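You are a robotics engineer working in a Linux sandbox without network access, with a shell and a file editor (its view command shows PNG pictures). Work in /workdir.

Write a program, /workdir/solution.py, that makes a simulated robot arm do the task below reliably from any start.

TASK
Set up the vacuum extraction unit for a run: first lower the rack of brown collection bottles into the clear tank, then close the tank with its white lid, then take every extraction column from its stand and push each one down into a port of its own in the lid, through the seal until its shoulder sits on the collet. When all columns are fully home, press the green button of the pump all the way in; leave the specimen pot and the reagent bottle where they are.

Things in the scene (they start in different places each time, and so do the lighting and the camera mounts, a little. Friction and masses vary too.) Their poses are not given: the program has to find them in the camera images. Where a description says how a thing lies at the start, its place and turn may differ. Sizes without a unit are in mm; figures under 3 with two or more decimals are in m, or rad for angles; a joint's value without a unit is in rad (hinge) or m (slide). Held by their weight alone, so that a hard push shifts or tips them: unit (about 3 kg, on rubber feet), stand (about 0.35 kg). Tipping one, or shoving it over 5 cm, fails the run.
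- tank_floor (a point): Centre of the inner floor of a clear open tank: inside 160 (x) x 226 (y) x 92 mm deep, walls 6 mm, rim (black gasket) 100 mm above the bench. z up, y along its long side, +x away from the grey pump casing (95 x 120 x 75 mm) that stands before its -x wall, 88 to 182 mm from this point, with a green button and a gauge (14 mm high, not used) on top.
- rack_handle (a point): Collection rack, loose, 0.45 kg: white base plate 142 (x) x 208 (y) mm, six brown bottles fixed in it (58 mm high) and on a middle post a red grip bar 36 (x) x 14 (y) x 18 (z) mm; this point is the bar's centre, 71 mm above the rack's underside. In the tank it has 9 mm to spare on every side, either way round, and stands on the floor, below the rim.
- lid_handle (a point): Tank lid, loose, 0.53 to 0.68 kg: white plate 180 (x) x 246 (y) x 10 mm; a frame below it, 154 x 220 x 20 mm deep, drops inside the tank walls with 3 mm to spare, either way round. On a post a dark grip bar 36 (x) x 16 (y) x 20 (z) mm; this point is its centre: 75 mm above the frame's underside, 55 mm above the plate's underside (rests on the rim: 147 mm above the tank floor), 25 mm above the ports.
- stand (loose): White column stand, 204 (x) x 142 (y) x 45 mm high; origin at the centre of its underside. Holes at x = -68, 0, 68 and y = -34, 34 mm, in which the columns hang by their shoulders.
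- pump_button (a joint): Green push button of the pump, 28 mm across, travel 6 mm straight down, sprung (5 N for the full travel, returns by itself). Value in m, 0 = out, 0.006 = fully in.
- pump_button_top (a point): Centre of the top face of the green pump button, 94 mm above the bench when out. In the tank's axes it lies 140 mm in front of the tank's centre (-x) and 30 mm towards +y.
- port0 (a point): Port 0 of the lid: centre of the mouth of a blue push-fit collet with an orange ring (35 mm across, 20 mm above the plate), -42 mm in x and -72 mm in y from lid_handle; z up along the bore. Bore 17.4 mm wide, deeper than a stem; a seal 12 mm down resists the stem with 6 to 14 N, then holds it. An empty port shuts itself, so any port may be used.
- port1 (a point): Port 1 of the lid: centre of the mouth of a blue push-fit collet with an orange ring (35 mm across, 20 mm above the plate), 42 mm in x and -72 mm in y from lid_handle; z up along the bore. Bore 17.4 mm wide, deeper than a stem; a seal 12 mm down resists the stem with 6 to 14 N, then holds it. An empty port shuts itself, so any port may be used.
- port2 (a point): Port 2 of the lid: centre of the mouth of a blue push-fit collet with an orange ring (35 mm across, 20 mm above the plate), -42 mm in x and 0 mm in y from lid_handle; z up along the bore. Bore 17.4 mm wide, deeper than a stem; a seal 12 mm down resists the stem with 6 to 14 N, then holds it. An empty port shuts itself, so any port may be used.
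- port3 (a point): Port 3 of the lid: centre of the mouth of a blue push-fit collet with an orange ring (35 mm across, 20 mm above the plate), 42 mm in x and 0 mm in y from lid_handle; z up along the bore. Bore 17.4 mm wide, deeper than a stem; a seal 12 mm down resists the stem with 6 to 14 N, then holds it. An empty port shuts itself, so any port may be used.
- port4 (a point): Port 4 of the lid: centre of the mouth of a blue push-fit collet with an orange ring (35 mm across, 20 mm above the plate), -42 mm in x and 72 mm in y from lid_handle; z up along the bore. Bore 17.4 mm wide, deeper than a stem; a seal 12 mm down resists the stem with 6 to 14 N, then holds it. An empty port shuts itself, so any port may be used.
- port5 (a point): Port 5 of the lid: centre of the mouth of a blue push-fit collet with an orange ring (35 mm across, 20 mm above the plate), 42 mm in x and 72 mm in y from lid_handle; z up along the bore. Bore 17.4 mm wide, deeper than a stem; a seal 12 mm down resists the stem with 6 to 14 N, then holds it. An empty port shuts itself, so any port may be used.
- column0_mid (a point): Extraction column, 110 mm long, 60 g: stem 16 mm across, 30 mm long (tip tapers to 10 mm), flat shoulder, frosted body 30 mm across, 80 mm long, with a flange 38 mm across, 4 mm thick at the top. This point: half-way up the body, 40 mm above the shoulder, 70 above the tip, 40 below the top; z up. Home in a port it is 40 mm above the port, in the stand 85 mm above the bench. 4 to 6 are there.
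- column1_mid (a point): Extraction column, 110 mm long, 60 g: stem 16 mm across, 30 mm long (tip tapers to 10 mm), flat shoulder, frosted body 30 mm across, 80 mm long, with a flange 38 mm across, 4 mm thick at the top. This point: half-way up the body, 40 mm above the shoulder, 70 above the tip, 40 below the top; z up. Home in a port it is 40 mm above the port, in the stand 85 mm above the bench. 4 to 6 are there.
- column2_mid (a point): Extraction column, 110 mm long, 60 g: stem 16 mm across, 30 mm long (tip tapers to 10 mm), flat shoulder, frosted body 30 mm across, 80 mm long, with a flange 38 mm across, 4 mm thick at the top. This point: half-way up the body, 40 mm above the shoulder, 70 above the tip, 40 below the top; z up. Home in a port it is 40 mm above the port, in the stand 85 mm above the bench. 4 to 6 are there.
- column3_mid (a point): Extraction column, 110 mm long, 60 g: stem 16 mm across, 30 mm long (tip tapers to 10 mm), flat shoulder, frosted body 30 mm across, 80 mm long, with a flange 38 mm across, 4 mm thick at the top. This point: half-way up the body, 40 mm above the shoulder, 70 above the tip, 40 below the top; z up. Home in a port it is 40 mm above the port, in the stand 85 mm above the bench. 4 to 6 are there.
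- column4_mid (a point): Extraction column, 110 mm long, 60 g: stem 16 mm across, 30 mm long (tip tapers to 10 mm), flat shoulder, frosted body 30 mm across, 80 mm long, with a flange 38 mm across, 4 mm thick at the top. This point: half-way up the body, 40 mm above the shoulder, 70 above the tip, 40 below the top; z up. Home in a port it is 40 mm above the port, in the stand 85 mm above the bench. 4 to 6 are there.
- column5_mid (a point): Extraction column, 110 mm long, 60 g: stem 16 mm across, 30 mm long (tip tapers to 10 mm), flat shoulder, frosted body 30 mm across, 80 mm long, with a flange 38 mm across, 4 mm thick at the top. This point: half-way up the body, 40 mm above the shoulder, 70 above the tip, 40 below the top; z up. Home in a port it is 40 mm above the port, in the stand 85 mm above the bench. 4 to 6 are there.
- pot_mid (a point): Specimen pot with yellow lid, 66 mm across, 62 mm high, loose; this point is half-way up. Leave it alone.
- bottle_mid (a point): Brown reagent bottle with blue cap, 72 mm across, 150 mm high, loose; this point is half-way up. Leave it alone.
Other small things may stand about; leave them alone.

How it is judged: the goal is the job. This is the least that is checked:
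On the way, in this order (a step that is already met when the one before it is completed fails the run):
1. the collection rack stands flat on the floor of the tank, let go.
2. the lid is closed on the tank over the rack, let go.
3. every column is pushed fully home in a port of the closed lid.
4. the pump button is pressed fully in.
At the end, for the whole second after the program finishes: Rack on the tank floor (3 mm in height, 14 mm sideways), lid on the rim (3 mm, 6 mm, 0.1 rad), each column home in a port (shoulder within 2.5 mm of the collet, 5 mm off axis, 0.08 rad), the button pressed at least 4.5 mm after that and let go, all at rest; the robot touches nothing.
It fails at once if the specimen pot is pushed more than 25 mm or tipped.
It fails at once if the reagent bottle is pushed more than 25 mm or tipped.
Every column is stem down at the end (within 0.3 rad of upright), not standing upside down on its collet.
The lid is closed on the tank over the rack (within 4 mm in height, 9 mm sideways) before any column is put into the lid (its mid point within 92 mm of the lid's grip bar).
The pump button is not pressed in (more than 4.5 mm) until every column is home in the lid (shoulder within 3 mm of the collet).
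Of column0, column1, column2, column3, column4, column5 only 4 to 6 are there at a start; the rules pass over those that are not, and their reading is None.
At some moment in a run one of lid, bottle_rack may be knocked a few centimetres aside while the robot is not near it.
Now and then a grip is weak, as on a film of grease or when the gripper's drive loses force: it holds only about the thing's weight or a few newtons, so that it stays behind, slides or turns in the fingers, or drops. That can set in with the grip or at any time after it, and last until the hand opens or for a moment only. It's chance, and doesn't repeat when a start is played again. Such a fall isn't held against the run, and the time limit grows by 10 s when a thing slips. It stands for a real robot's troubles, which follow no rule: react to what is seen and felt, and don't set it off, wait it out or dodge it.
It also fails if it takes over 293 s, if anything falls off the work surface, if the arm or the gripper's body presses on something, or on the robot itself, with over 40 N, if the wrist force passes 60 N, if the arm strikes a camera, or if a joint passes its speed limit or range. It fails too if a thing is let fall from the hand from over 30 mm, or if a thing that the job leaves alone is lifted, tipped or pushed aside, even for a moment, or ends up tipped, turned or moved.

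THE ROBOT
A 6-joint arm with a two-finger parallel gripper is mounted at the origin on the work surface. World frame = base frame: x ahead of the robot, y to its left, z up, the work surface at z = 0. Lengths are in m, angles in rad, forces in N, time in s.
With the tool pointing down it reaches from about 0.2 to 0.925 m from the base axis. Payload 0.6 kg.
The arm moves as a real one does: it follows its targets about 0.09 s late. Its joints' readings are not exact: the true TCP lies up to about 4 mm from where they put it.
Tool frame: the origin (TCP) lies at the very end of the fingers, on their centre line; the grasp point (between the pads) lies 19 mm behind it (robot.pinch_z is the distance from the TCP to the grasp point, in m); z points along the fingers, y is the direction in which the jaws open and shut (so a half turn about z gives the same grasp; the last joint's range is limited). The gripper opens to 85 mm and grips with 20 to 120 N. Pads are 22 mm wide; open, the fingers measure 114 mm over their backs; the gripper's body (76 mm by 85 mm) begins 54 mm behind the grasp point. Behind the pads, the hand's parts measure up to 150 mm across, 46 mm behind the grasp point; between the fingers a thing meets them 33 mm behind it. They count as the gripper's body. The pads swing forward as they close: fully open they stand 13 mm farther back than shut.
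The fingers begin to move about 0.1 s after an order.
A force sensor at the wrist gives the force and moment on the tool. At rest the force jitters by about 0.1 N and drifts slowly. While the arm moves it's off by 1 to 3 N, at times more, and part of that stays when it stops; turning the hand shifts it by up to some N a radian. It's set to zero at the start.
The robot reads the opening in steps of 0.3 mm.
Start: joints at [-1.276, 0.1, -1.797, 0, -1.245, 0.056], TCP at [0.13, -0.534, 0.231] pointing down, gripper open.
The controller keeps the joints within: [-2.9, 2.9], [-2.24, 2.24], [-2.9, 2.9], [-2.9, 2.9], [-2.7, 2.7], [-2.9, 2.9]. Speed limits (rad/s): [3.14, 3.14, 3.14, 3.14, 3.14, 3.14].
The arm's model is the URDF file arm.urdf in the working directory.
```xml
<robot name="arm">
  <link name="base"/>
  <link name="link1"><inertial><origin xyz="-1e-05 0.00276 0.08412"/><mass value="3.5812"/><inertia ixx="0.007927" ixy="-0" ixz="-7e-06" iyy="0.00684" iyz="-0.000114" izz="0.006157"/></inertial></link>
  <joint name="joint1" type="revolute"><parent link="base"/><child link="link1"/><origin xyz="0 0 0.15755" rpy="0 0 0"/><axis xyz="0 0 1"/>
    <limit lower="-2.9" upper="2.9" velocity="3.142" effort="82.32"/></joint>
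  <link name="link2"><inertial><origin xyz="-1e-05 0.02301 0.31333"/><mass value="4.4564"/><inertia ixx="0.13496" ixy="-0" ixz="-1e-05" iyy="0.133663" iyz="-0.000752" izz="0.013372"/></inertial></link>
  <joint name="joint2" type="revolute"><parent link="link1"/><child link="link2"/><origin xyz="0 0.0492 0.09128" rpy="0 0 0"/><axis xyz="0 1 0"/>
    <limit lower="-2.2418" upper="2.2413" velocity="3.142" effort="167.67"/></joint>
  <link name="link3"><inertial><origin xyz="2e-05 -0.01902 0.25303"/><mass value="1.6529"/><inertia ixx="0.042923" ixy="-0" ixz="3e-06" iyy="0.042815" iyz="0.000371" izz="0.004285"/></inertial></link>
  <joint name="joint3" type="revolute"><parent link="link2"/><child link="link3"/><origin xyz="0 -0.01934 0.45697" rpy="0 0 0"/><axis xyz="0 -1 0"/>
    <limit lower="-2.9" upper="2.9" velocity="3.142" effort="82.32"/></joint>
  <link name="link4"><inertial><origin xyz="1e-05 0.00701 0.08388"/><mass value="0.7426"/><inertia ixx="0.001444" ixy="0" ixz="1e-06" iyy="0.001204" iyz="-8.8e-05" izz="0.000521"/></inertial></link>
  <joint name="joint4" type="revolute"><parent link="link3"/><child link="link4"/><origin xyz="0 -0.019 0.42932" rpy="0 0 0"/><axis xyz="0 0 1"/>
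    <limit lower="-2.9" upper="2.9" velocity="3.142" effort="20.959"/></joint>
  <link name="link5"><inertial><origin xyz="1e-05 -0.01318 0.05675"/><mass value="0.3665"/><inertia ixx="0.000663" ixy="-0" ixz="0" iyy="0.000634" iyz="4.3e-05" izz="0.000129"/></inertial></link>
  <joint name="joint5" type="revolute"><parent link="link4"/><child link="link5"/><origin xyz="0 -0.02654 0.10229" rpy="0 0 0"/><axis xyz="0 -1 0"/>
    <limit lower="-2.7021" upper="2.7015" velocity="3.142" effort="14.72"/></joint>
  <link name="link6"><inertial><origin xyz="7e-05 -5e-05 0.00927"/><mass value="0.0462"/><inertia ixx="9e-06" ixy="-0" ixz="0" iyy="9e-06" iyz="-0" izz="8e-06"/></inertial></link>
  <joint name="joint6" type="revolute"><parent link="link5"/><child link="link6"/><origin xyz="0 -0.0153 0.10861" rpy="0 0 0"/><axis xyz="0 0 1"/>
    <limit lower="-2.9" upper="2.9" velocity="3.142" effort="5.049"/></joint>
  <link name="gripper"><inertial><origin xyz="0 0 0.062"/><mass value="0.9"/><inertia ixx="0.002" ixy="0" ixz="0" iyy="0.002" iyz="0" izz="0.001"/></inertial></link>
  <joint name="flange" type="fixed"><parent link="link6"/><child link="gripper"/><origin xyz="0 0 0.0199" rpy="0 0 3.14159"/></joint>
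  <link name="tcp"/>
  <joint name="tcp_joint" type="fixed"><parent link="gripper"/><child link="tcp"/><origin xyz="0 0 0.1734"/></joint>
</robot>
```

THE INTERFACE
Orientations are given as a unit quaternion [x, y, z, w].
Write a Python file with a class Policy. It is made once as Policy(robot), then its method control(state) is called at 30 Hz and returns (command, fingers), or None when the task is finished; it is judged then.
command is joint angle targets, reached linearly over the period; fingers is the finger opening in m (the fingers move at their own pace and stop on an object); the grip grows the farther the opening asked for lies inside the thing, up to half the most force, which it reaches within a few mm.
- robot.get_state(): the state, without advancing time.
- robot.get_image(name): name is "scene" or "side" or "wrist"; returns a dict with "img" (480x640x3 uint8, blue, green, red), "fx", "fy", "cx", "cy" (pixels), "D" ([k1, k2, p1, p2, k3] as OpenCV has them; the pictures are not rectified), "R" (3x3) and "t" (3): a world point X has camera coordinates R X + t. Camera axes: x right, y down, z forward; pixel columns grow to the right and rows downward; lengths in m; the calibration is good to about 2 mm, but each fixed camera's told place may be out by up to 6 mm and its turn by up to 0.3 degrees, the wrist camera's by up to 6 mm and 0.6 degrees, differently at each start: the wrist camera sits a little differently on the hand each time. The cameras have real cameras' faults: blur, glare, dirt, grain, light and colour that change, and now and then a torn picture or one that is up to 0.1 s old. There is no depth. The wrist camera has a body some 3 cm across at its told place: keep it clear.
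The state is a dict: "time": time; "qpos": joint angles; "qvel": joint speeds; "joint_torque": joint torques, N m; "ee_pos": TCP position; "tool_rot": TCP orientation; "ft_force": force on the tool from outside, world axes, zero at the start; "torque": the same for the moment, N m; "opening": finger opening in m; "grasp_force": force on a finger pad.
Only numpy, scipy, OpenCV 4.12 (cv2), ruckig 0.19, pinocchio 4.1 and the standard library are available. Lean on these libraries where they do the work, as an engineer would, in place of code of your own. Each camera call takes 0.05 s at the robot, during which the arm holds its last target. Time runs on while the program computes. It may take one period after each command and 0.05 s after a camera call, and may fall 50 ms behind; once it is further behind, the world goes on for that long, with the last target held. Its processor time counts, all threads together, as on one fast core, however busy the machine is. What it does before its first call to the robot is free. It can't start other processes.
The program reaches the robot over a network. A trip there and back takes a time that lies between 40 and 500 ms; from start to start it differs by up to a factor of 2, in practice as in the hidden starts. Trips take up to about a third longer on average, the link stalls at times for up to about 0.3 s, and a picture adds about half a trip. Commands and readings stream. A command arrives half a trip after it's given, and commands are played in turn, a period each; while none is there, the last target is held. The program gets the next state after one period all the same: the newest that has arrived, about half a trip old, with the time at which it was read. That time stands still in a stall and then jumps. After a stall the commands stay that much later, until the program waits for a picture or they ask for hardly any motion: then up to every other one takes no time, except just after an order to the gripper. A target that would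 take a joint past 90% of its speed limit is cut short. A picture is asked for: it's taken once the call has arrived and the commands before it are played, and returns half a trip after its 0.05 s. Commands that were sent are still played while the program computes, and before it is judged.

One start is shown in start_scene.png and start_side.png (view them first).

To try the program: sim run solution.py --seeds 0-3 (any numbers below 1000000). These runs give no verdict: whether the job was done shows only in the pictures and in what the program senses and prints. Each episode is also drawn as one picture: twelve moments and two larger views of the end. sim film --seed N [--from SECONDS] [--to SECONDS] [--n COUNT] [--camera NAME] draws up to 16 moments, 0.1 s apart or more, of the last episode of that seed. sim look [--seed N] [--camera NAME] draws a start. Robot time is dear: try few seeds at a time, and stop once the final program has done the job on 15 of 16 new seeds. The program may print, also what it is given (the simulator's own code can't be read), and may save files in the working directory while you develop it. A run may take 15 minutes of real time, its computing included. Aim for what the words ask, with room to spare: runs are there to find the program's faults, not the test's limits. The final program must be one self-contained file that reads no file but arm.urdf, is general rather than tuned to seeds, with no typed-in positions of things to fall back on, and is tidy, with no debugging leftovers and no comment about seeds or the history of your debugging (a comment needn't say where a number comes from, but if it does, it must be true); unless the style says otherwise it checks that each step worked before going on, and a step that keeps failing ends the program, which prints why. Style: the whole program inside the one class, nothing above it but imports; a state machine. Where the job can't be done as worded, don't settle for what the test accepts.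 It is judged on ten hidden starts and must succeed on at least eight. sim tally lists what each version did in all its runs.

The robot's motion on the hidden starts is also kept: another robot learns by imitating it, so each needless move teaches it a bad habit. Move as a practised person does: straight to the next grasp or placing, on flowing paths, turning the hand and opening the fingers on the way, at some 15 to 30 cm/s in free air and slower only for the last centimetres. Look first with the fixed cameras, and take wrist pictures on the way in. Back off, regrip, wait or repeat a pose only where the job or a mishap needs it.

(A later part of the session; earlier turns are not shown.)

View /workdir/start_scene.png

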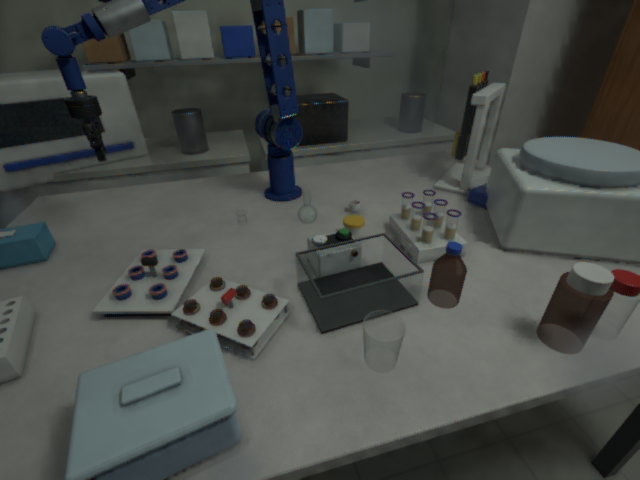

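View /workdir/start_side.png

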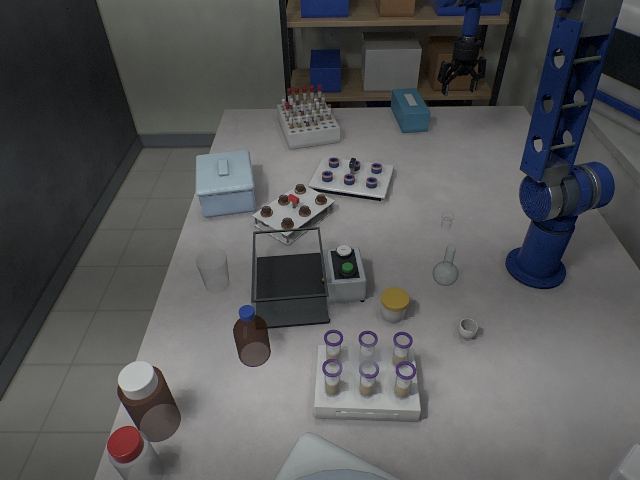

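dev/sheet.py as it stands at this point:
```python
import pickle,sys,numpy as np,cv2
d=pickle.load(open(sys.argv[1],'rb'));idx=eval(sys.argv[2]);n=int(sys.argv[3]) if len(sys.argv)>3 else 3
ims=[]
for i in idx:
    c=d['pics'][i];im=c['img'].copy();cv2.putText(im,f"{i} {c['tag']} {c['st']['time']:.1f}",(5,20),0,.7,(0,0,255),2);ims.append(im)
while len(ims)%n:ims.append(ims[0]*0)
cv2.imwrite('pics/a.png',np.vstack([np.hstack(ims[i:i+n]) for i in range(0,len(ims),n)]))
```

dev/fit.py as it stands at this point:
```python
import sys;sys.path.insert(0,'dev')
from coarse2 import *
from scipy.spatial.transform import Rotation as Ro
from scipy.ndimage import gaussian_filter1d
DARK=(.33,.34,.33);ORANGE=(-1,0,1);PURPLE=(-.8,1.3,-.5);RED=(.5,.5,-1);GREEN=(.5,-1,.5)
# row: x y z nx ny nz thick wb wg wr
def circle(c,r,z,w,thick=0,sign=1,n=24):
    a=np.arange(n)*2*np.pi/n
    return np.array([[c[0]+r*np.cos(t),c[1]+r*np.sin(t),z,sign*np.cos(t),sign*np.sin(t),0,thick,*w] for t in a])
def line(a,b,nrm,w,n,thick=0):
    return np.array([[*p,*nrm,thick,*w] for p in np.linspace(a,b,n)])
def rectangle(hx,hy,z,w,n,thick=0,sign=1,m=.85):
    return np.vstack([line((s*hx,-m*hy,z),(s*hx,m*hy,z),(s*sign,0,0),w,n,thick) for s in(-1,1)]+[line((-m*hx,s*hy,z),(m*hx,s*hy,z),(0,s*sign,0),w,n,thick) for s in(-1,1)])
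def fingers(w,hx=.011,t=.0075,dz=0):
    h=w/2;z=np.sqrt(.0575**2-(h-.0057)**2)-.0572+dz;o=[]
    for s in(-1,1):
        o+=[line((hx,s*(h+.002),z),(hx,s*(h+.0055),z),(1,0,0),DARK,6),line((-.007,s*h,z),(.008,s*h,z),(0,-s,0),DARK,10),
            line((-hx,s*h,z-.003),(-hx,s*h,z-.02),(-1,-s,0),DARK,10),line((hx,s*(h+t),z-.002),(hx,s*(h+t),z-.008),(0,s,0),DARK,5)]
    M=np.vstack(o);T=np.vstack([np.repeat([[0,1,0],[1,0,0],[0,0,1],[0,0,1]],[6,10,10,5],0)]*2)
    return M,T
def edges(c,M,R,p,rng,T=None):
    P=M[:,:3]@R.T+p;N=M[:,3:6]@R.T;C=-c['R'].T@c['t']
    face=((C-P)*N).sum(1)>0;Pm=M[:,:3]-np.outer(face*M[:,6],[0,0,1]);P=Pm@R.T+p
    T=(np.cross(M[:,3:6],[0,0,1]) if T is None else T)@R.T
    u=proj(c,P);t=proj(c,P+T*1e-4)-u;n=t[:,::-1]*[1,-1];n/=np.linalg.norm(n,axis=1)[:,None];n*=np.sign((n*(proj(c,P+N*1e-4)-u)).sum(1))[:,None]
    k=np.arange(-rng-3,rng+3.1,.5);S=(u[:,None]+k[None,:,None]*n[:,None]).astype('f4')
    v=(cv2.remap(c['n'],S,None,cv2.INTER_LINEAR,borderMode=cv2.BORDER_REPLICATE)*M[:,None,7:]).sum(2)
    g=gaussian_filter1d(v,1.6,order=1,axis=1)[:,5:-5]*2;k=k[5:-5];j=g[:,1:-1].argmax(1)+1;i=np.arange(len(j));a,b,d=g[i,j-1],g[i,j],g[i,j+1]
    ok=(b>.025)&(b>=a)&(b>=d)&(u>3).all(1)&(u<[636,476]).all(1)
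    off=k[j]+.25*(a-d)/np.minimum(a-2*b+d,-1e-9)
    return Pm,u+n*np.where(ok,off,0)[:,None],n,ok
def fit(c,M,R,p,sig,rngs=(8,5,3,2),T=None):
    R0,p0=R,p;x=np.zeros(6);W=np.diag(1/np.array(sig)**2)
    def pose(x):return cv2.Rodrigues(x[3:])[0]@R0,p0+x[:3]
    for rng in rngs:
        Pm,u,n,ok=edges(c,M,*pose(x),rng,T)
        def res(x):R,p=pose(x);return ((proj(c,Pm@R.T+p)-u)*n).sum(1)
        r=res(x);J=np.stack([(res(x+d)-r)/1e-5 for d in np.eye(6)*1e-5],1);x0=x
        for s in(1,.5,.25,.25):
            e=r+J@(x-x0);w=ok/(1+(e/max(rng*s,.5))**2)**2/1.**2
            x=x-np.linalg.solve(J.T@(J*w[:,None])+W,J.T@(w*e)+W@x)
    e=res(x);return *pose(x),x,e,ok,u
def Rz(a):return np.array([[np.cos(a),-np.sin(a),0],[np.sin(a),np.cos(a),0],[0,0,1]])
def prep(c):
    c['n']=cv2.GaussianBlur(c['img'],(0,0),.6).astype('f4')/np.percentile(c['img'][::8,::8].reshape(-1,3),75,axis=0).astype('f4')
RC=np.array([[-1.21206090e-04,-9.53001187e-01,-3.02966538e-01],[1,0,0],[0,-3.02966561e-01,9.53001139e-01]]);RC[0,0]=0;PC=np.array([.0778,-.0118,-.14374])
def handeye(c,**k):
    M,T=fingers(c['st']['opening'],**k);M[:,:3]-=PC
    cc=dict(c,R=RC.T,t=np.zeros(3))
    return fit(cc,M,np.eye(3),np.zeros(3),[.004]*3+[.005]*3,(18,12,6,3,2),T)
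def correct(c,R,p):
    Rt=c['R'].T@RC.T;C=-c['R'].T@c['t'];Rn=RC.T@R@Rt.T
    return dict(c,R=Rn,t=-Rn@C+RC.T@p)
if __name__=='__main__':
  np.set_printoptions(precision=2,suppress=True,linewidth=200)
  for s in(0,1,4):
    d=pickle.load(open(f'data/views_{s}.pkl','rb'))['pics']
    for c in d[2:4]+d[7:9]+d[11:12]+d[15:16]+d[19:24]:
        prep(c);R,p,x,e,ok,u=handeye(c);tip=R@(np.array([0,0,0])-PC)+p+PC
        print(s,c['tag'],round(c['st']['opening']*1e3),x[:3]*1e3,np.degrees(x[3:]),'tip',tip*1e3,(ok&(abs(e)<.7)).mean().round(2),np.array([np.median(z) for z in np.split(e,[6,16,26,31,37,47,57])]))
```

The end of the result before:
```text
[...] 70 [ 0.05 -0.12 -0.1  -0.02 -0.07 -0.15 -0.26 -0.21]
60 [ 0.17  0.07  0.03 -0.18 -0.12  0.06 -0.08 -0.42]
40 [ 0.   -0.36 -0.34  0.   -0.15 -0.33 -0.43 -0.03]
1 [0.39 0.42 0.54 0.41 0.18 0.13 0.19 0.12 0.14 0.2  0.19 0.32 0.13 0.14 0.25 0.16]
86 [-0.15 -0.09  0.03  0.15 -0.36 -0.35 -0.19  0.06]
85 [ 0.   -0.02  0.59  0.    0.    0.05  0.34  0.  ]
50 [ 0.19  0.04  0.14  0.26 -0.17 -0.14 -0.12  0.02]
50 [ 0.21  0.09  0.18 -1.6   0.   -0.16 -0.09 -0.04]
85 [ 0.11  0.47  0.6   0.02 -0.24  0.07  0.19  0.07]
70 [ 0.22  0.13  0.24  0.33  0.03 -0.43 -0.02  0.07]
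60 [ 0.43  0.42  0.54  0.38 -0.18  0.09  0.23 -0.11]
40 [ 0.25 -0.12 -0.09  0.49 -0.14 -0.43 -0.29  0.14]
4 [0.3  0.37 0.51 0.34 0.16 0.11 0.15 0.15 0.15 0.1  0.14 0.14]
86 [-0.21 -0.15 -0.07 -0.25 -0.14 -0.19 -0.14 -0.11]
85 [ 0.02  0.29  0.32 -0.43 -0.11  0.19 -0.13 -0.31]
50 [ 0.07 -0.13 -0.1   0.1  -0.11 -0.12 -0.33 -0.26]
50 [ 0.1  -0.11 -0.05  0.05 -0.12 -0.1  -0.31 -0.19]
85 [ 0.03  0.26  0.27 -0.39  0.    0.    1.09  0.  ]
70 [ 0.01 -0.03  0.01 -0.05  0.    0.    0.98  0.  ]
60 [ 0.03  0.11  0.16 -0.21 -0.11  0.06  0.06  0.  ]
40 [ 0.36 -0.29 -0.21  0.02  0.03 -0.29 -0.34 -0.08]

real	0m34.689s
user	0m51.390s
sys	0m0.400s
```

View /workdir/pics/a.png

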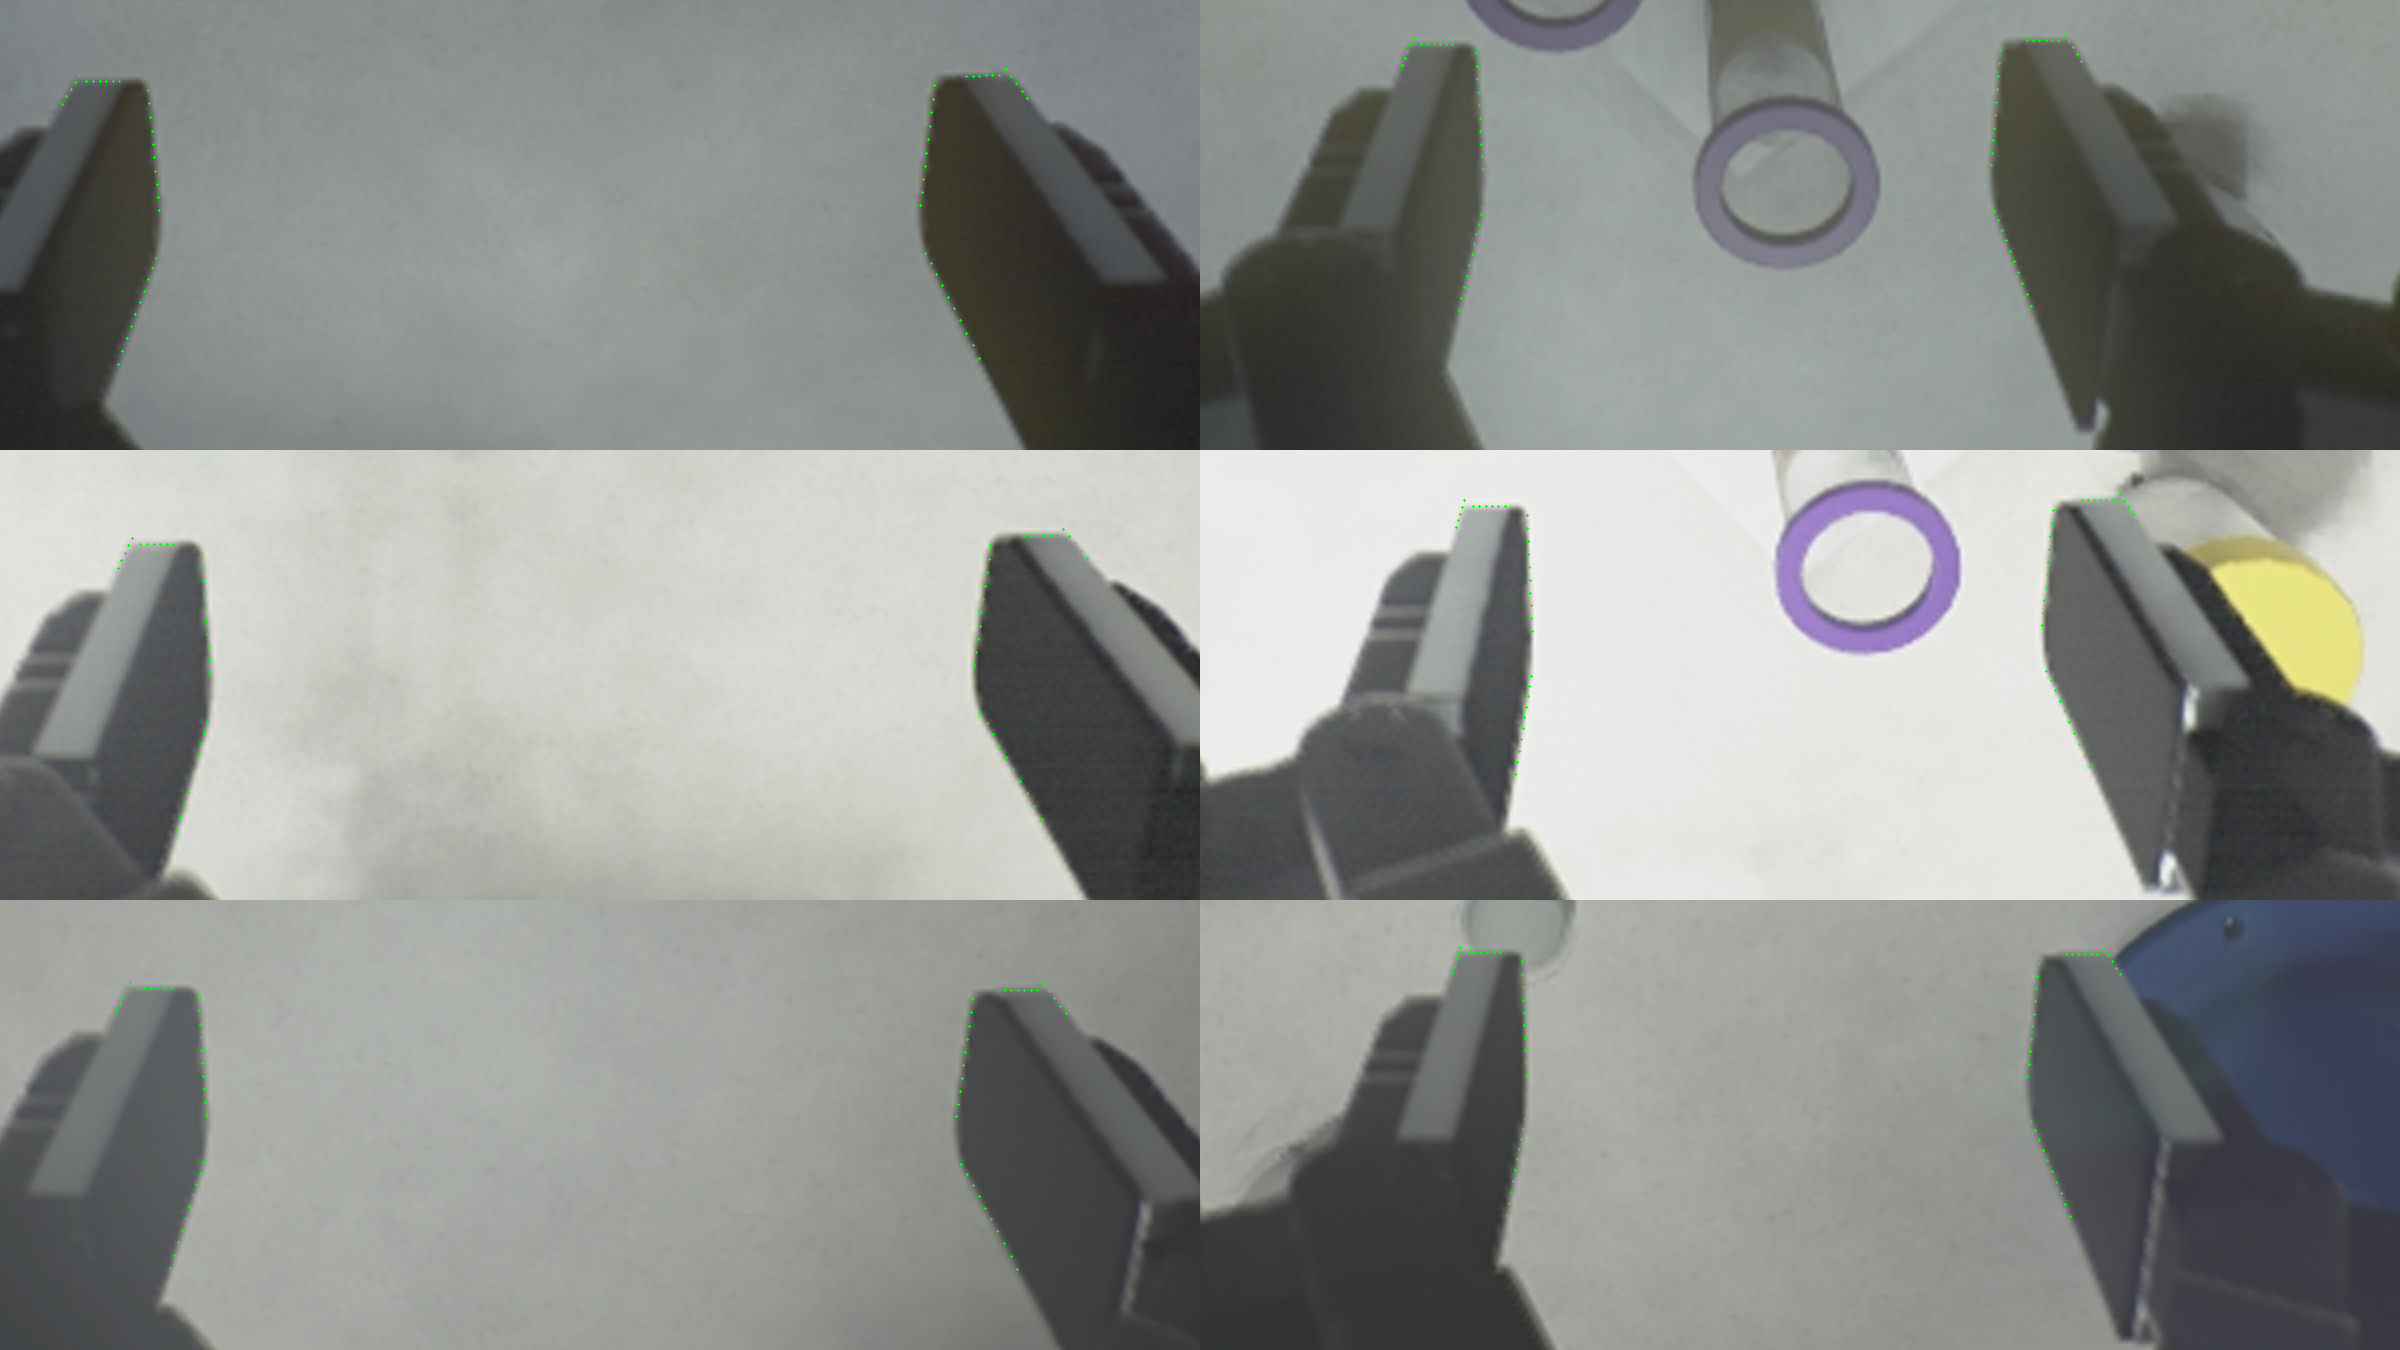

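```bash
cd /workdir; sed -i 's/def fingers(w,hx=.011,t=.0075,dz=0):/def fingers(w,hx=.011,t=.0067,dz=-.0003):/; s/line((hx,s\*(h+.002),z),(hx,s\*(h+.0055),z)/line((hx,s*(h+.002),z-.0033),(hx,s*(h+.0055),z-.0033)/; s/z-.002),(hx,s\*(h+t),z-.008)/z-.005),(hx,s*(h+t),z-.010)/' dev/fit.py
cat > dev/col_body.py <<'E'
import sys,os;sys.path.insert(0,'/workdir/dev')
from fit import *
LID=np.vstack([circle(c,.0147,.05,ORANGE) for c in SIX]+[circle(c,.0088,.05,(1,0,0)) for c in SIX])
def ring(c):return np.vstack([circle(c,.0187,.125,PURPLE,.0022),circle(c,.0136,.125,PURPLE,.0022,-1)])
class Policy(Base):
    NAME='col'
    def look(s,tag,M,x,y,a):
        c=s.snap(tag);prep(c);cc=correct(c,s.hR,s.hp);best=None
        for dx in(-.006,0,.006):
          for dy in(-.006,0,.006):
            r=fit(cc,M,Rz(a),np.array([x+dx,y+dy,0]),[.01,.01,.002,.002,.002,.05],(10,6,4,3,2));sc=(r[4]&(abs(r[3])<1)).mean()
            if best is None or sc>best[0]:best=sc,r
        del c['n'];print(tag,best[0],best[1][1]);return best[1][:2]
    def run(s):
        s.ident(); P=s.P; c=s.snap('start');prep(c);s.hR,s.hp,*_=handeye(c);del c['n']
        s.fingers=.05
        yield from s.go([*P['lid'][:2],.2,P['lid'][2]]);yield from s.wait(.2);RL,pL=s.look('lid',LID,*P['lid'])
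        yield from s.go([*P['lid'][:2],.27,P['lid'][2]])
        x,y,a=P['stand'];yaw=a+np.pi/4
        yield from s.go([x,y,.27,yaw]);yield from s.go([x,y,.2,yaw]);yield from s.wait(.2)
        R,p=s.look('stand',np.vstack([ring(h) for h in HOLES]),x,y,a)
        for h,port,depth,err in((1,0,.028,(0,0)),(0,5,.024,(.002,0)),(2,4,.031,(0,.002)),(4,1,.012,(.002,0))):
            q=R@np.r_[HOLES[h],.125]+p;s.fingers=.05
            yield from s.go([q[0],q[1],s.pose[2],yaw]);yield from s.go([q[0],q[1],q[2]+.02,yaw]);yield from s.wait(.2);s.snap('above')
            yield from s.go([q[0],q[1],q[2]-depth-.0187,yaw],.08);s.fingers=.02;yield from s.wait(1);s.snap('grip');print(depth,s.st['opening'],s.st['grasp_force'],s.st['ft_force'])
            yield from s.go([q[0],q[1],.27,yaw]);s.snap('up')
            g=RL@np.r_[SIX[port],.05]+pL;ly=np.arctan2(RL[1,0],RL[0,0])+np.pi/4;g[:2]+=Rz(ly)[:2,:2]@err;home=g[2]+.08-depth-.0187
            yield from s.go([g[0],g[1],.27,ly]);yield from s.go([g[0],g[1],home+.04,ly]);yield from s.wait(.2);s.snap('port');f0=s.st['ft_force'].copy();k=0
            while s.pose[2]>home-.006 and np.linalg.norm(s.st['ft_force']-f0)<24:
                s.aim(s.pose-[0,0,(.02 if s.pose[2]>home+.003 else .005)/30,0]);yield;k+=1
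                if k%3==0:print('  %.1f %.1f'%((s.pose[2]-home)*1e3,(s.st['ee_pos'][2]-home)*1e3),np.round(Rz(ly).T@(s.st['ft_force']-f0),1),round(s.st['opening']*1e3,1),round(s.st['grasp_force']))
            for k in range(10):
                yield
                if k%2:print('  h %.1f %.1f'%((s.pose[2]-home)*1e3,(s.st['ee_pos'][2]-home)*1e3),np.round(Rz(ly).T@(s.st['ft_force']-f0),1))
            s.snap('home');s.fingers=.05;yield from s.wait(.6);yield from s.go([g[0],g[1],.17,ly]);s.snap('after');yield from s.go([g[0],g[1],.27,ly])
            RL,pL=s.look('lid',LID,pL[0],pL[1],ly-np.pi/4)
E
cat dev/base.py dev/col_body.py > dev/col.py; sim run dev/col.py --seeds 1; python3 dev/sheet.py data/col_1.pkl "[5,6,7,8,9,10,13,15,16,20,27,30]"
```

View /workdir/pics/a.png

```text
seed 1: ran (85.65 s, 0.47 s of it while the program computed)
  peaks (forces smoothed over 0.04 s; joint_speed as a share of its limit): {'wrist_N': 28.97, 'joint_speed': 0.18}
  printed:
    lid 0.9895833333333334 [ 6.15748051e-01 -3.24583039e-01 -4.60170489e-04]
    stand 0.8298611111111112 [0.45738941 0.25246854 0.00068827]
    0.028 0.030597 58.60308766365051 [-0.72219317  1.23469688  1.84146398]
      38.0 40.0 [ 0.1  0.1 -0.1] 30.6 59
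      36.0 40.0 [-0.1  0.   0.1] 30.6 59
      34.0 38.7 [-0.1  0.2  0.1] 30.6 59
      32.0 36.3 [ 0.4  0.  -0.5] 30.6 59
      30.0 33.9 [ 0.  -0.3 -0.3] 30.6 59
      28.0 31.8 [-0.1  0.2  0.1] 30.6 59
      26.0 29.9 [-0.1  0.1 -0.1] 30.6 59
      24.0 27.7 [-0.5  0.4  0.3] 30.6 59
      22.0 25.7 [-0.  -0.2 -0.1] 30.6 59
      20.0 23.7 [ 0.2  0.4 -0.1] 30.6 59
      18.0 22.0 [-0.2  0.4  0.1] 30.6 59
      16.0 19.7 [-0.   0.5 -0.3] 30.6 59
      14.0 17.7 [0.  0.5 0.4] 30.6 59
      12.0 15.8 [0.1 0.3 0.8] 30.6 59
      10.0 14.6 [-0.   0.9  3.7] 30.6 59
      8.0 13.2 [0.  1.4 6.8] 30.6 59
      6.0 11.9 [-0.2  1.5  8.7] 30.6 59
      4.0 10.0 [-0.2  1.   5.6] 30.6 59
      2.5 7.0 [0.  0.6 5.9] 30.6 59
      2.0 4.8 [-0.6  0.2  5.2] 30.6 59
      1.5 3.4 [0.1 0.2 6.5] 30.6 59
      1.0 2.7 [-0.2 -0.1  5.2] 30.6 59
      0.5 1.9 [ 0.2 -0.5  4.5] 30.6 59
      0.0 1.2 [ 0.4 -0.5  5.2] 30.6 59
      -0.5 0.6 [ 0.1 -0.4  6.3] 30.6 59
      -1.0 0.6 [0.1 0.2 7.8] 30.6 59
      -1.5 0.5 [0.  0.5 9.5] 30.6 59
      -2.0 0.5 [-0.1  1.2 11. ] 30.6 59
      -2.5 0.4 [-0.   1.4 12.4] 30.6 59
      -3.0 0.3 [-0.5  1.8 13.9] 30.6 59
      -3.5 0.3 [-0.7  2.1 15.4] 30.6 59
      -4.0 0.2 [-0.7  2.6 16.9] 30.6 59
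      -4.5 0.2 [-0.7  3.  18.4] 30.6 59
      -5.0 0.2 [-0.9  3.4 20.1] 30.6 59
      -5.5 0.1 [-1.   3.8 21.6] 30.6 59
      -6.0 0.1 [-1.2  4.4 23.3] 30.6 59
      h -6.2 0.0 [-1.1  4.9 24.7]
      h -6.2 -0.0 [-1.2  5.3 25.9]
      h -6.2 -0.0 [-1.1  5.3 25.8]
      h -6.2 -0.0 [-1.1  5.4 25.8]
      h -6.2 -0.0 [-1.1  5.5 25.9]
    lid 0.8819444444444444 [ 0.61666548 -0.32533905 -0.00068547]
    0.024 0.020069 0.0 [-0.39455484  1.22655778  0.23053452]
      38.0 40.1 [-0.2 -0.2  0.1] 20.1 0
      36.0 40.1 [ 0.  -0.1  0.1] 20.1 0
      34.0 39.0 [0.1 0.2 0.3] 20.1 0
      32.0 36.6 [-0.2  0.   0.3] 20.1 0
      30.0 33.9 [-0.5  0.2 -0.4] 20.1 0
      28.0 33.4 [-0.4  0.2 -0. ] 20.1 0
      26.0 33.4 [-0.4  0.2 -0. ] 20.1 0
      24.0 29.8 [0.  0.2 0.4] 20.1 0
      22.0 29.8 [-0.1  0.3  0.4] 20.1 0
      20.0 28.6 [-0.4  0.5  0.4] 20.1 0
      18.0 26.3 [-0.2  0.4  0.1] 20.1 0
      16.0 24.1 [0.2 0.2 0.1] 20.1 0
      14.0 22.1 [-0.3 -0.1  0.1] 20.1 0
      12.0 20.3 [-0.2  0.3  0.1] 20.1 0
      10.0 19.0 [-0.5  0.4  0. ] 20.1 0
      8.0 16.3 [-0.5  0.  -0.1] 20.1 0
      6.0 14.1 [-0.6  0.2 -0.2] 20.1 0
      4.0 12.3 [-0.1  0.3 -0.2] 20.1 0
      2.5 10.2 [-0.2  0.2  0.2] 20.1 0
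      2.0 8.2 [-0.1  0.2  0.5] 20.1 0
      1.5 6.3 [-0.2  0.1 -0. ] 20.1 0
      1.0 4.2 [-0.2 -0.1 -0.2] 20.1 0
      0.5 2.5 [-0.4  0.2 -0.1] 20.1 0
      0.0 1.9 [ 0.   0.2 -0. ] 20.1 0
      -0.5 1.6 [-0.   0.3  0. ] 20.1 0
      -1.0 1.1 [-0.  -0.   0.3] 20.1 0
      -1.5 0.6 [0.1 0.  0.1] 20.1 0
      -2.0 0.1 [-0.  -0.1  0.1] 20.1 0
      -2.5 -0.4 [ 0.1 -0.   0.4] 20.1 0
      -3.0 -0.9 [-0.4  0.2  0.5] 20.1 0
      -3.5 -1.3 [-0.4  0.2  0.8] 20.1 0
      -4.0 -2.0 [-0.3  0.2  0.2] 20.1 0
      -4.5 -2.5 [-0.4  0.5  0.2] 20.1 0
      -5.0 -2.9 [-0.2  0.2  0.4] 20.1 0
      -5.5 -3.4 [-0.5 -0.1  0.3] 20.1 0
      -6.0 -4.0 [-0.1  0.3  0.2] 20.1 0
      h -6.2 -4.5 [-0.3  0.2  0.3]
      h -6.2 -4.8 [-0.4  0.   0.3]
      h -6.2 -5.1 [-0.4  0.1  0.4]
      h -6.2 -5.5 [-0.4 -0.   0.4]
      h -6.2 -5.7 [-0.   0.   0.3]
    lid 0.8298611111111112 [ 0.61453985 -0.32390408 -0.00124418]
    0.031 0.030267999999999996 53.17062020301819 [-0.09034305  0.84884035  1.71995009]
      38.0 39.8 [-0.1 -0.  -0. ] 30.3 55
      36.0 39.8 [-0.2  0.2  0. ] 30.3 55
      34.0 38.9 [ 0.  -0.5  0.4] 30.3 55
      32.0 36.7 [ 0.1 -0.2  0.2] 30.3 55
      30.0 34.3 [-0.2  0.   0.2] 30.3 55
      28.0 32.0 [-0.4  0.3  0.2] 30.3 55
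      26.0 30.1 [-0.6  0.   0.2] 30.3 55
      24.0 27.9 [-0.8 -0.1  0.3] 30.3 55
      22.0 26.2 [-0.5 -0.3  0.7] 30.3 55
      20.0 24.2 [-0.7 -1.   1.6] 30.3 55
      18.0 22.3 [-1.6 -1.2  2.1] 30.3 55
      16.0 20.5 [-1.3 -2.8  2. ] 30.3 56
      14.0 18.6 [-1.9 -3.2  3.2] 30.3 56
      12.0 17.1 [-1.7 -3.2  4.2] 30.3 56
      10.0 15.0 [-2.  -3.3  6.5] 30.3 56
      8.0 13.4 [-1.7 -1.7  9. ] 30.3 55
      6.0 11.7 [-1.6 -2.1  7.3] 30.3 55
      4.0 9.9 [-0.9 -2.9  6.7] 30.3 55
      2.5 7.4 [-1.  -2.4  7.4] 30.3 56
      2.0 6.7 [-1.8 -2.4  7.9] 30.3 56
      1.5 5.4 [-1.2 -2.9  6.2] 30.3 56
      1.0 4.0 [-1.5 -3.1  7.3] 30.3 56
      0.5 3.4 [-1.6 -2.7  6.1] 30.3 56
      0.0 2.9 [-2.  -2.6  7.7] 30.3 56
      -0.5 2.4 [-1.8 -3.2  5.8] 30.3 56
      -1.0 1.9 [-2.3 -3.   7.6] 30.3 56
      -1.5 1.8 [-2.6 -2.1  9.7] 30.3 55
      -2.0 1.7 [-2.4 -1.2 11.4] 30.3 54
      -2.5 1.6 [-2.3 -0.6 13.3] 30.3 53
      -3.0 1.6 [-1.9  0.1 15.4] 30.3 53
      -3.5 1.5 [-2.1  0.7 17.4] 29.9 53
      -4.0 1.4 [-2.4  1.4 19.3] 29.9 52
      -4.5 1.4 [-2.3  2.  21. ] 29.9 52
      -5.0 1.3 [-2.5  2.5 22.9] 29.9 52
      h -5.3 1.2 [-2.5  3.4 24.8]
      h -5.3 1.2 [-2.7  4.  26.9]
      h -5.3 1.1 [-3.1  4.5 28.3]
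      h -5.3 1.1 [-3.3  4.8 29. ]
      h -5.3 1.1 [-3.4  4.8 28.9]
    lid 0.75 [ 0.61477701 -0.32506805 -0.00081725]
    0.012 0.033558 59.13773775100708 [-0.03267435  0.09868517  3.67862061]
      38.0 40.0 [0.  0.1 0.3] 33.6 60
      36.0 40.0 [0.1 0.2 0.6] 33.6 60
      34.0 39.1 [-0.1  0.2  0.4] 33.6 60
      32.0 36.3 [0.4 0.6 0.4] 33.6 60
      30.0 33.8 [-0.3  0.4  0.3] 33.6 60
      28.0 31.6 [-0.4  0.3  0.1] 33.6 60
      26.0 29.5 [-0.3  0.3  0.4] 33.6 60
      24.0 27.5 [-0.2 -0.1 -0.2] 33.6 60
      22.0 25.7 [0.3 0.3 0.3] 33.6 60
      20.0 23.7 [-0.1  0.4  0.2] 33.6 60
      18.0 21.5 [-0.1  0.3  0.2] 33.6 60
      16.0 19.5 [-0.2 -0.   0.1] 33.6 60
      14.0 17.8 [ 0.2 -0.4  0.6] 33.6 60
      12.0 16.0 [-0.3 -0.3  2.1] 33.6 60
      10.0 14.9 [-0.3  0.3  5. ] 33.6 60
      8.0 13.8 [0.3 0.9 7. ] 33.6 60
      6.0 12.4 [0.1 1.  9.2] 33.6 60
      4.0 10.6 [0.1 1.  5.8] 33.6 60
      2.5 7.5 [-0.2 -0.1  6. ] 33.6 60
      2.0 5.4 [-0.1 -0.1  6.4] 33.6 60
      1.5 3.5 [ 0.2 -0.3  4.9] 33.6 60
      1.0 2.9 [-0.  -0.6  4.7] 33.6 60
      0.5 2.5 [-0.2 -0.2  6.7] 33.6 60
      0.0 2.0 [ 0.2 -0.2  6.9] 33.6 60
      -0.5 1.3 [-0.  -0.6  6.3] 33.6 60
      -1.0 1.0 [-0.9  0.   7.9] 33.6 60
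      -1.5 0.9 [-0.8  0.7  9.4] 33.6 60
      -2.0 0.9 [-1.   1.4 10.6] 33.6 60
      -2.5 0.9 [-1.1  1.9 11.9] 33.6 60
      -3.0 0.9 [-1.3  2.4 12.9] 33.6 60
      -3.5 0.8 [-1.2  3.  14.5] 33.6 60
      -4.0 0.8 [-1.   3.5 15.5] 33.6 60
      -4.5 0.8 [-1.1  3.9 17. ] 33.6 60
      -5.0 0.7 [-0.8  4.3 18.1] 33.6 60
      -5.5 0.7 [-1.2  4.7 19.4] 33.6 60
      -6.0 0.7 [-1.2  5.3 20.6] 33.6 60
      h -6.2 0.7 [-1.5  5.9 21.8]
      h -6.2 0.6 [-1.4  6.4 22.7]
      h -6.2 0.6 [-1.4  6.3 22.9]
      h -6.2 0.6 [-1.3  6.4 22.8]
      h -6.2 0.6 [-1.2  6.4 22.8]
    lid 0.6631944444444444 [ 0.61659602 -0.32421366 -0.00083049]
seed 1 drawn, picture: /workdir/pics/film_20_1.png
1 run
Traceback (most recent call last):
  File "/workdir/dev/sheet.py", line 2, in <module>
    d=pickle.load(open(sys.argv[1],'rb'));idx=eval(sys.argv[2]);n=int(sys.argv[3]) if len(sys.argv)>3 else 3
                  ~~~~^^^^^^^^^^^^^^^^^^
FileNotFoundError: [Errno 2] No such file or directory: 'data/col_1.pkl'
```

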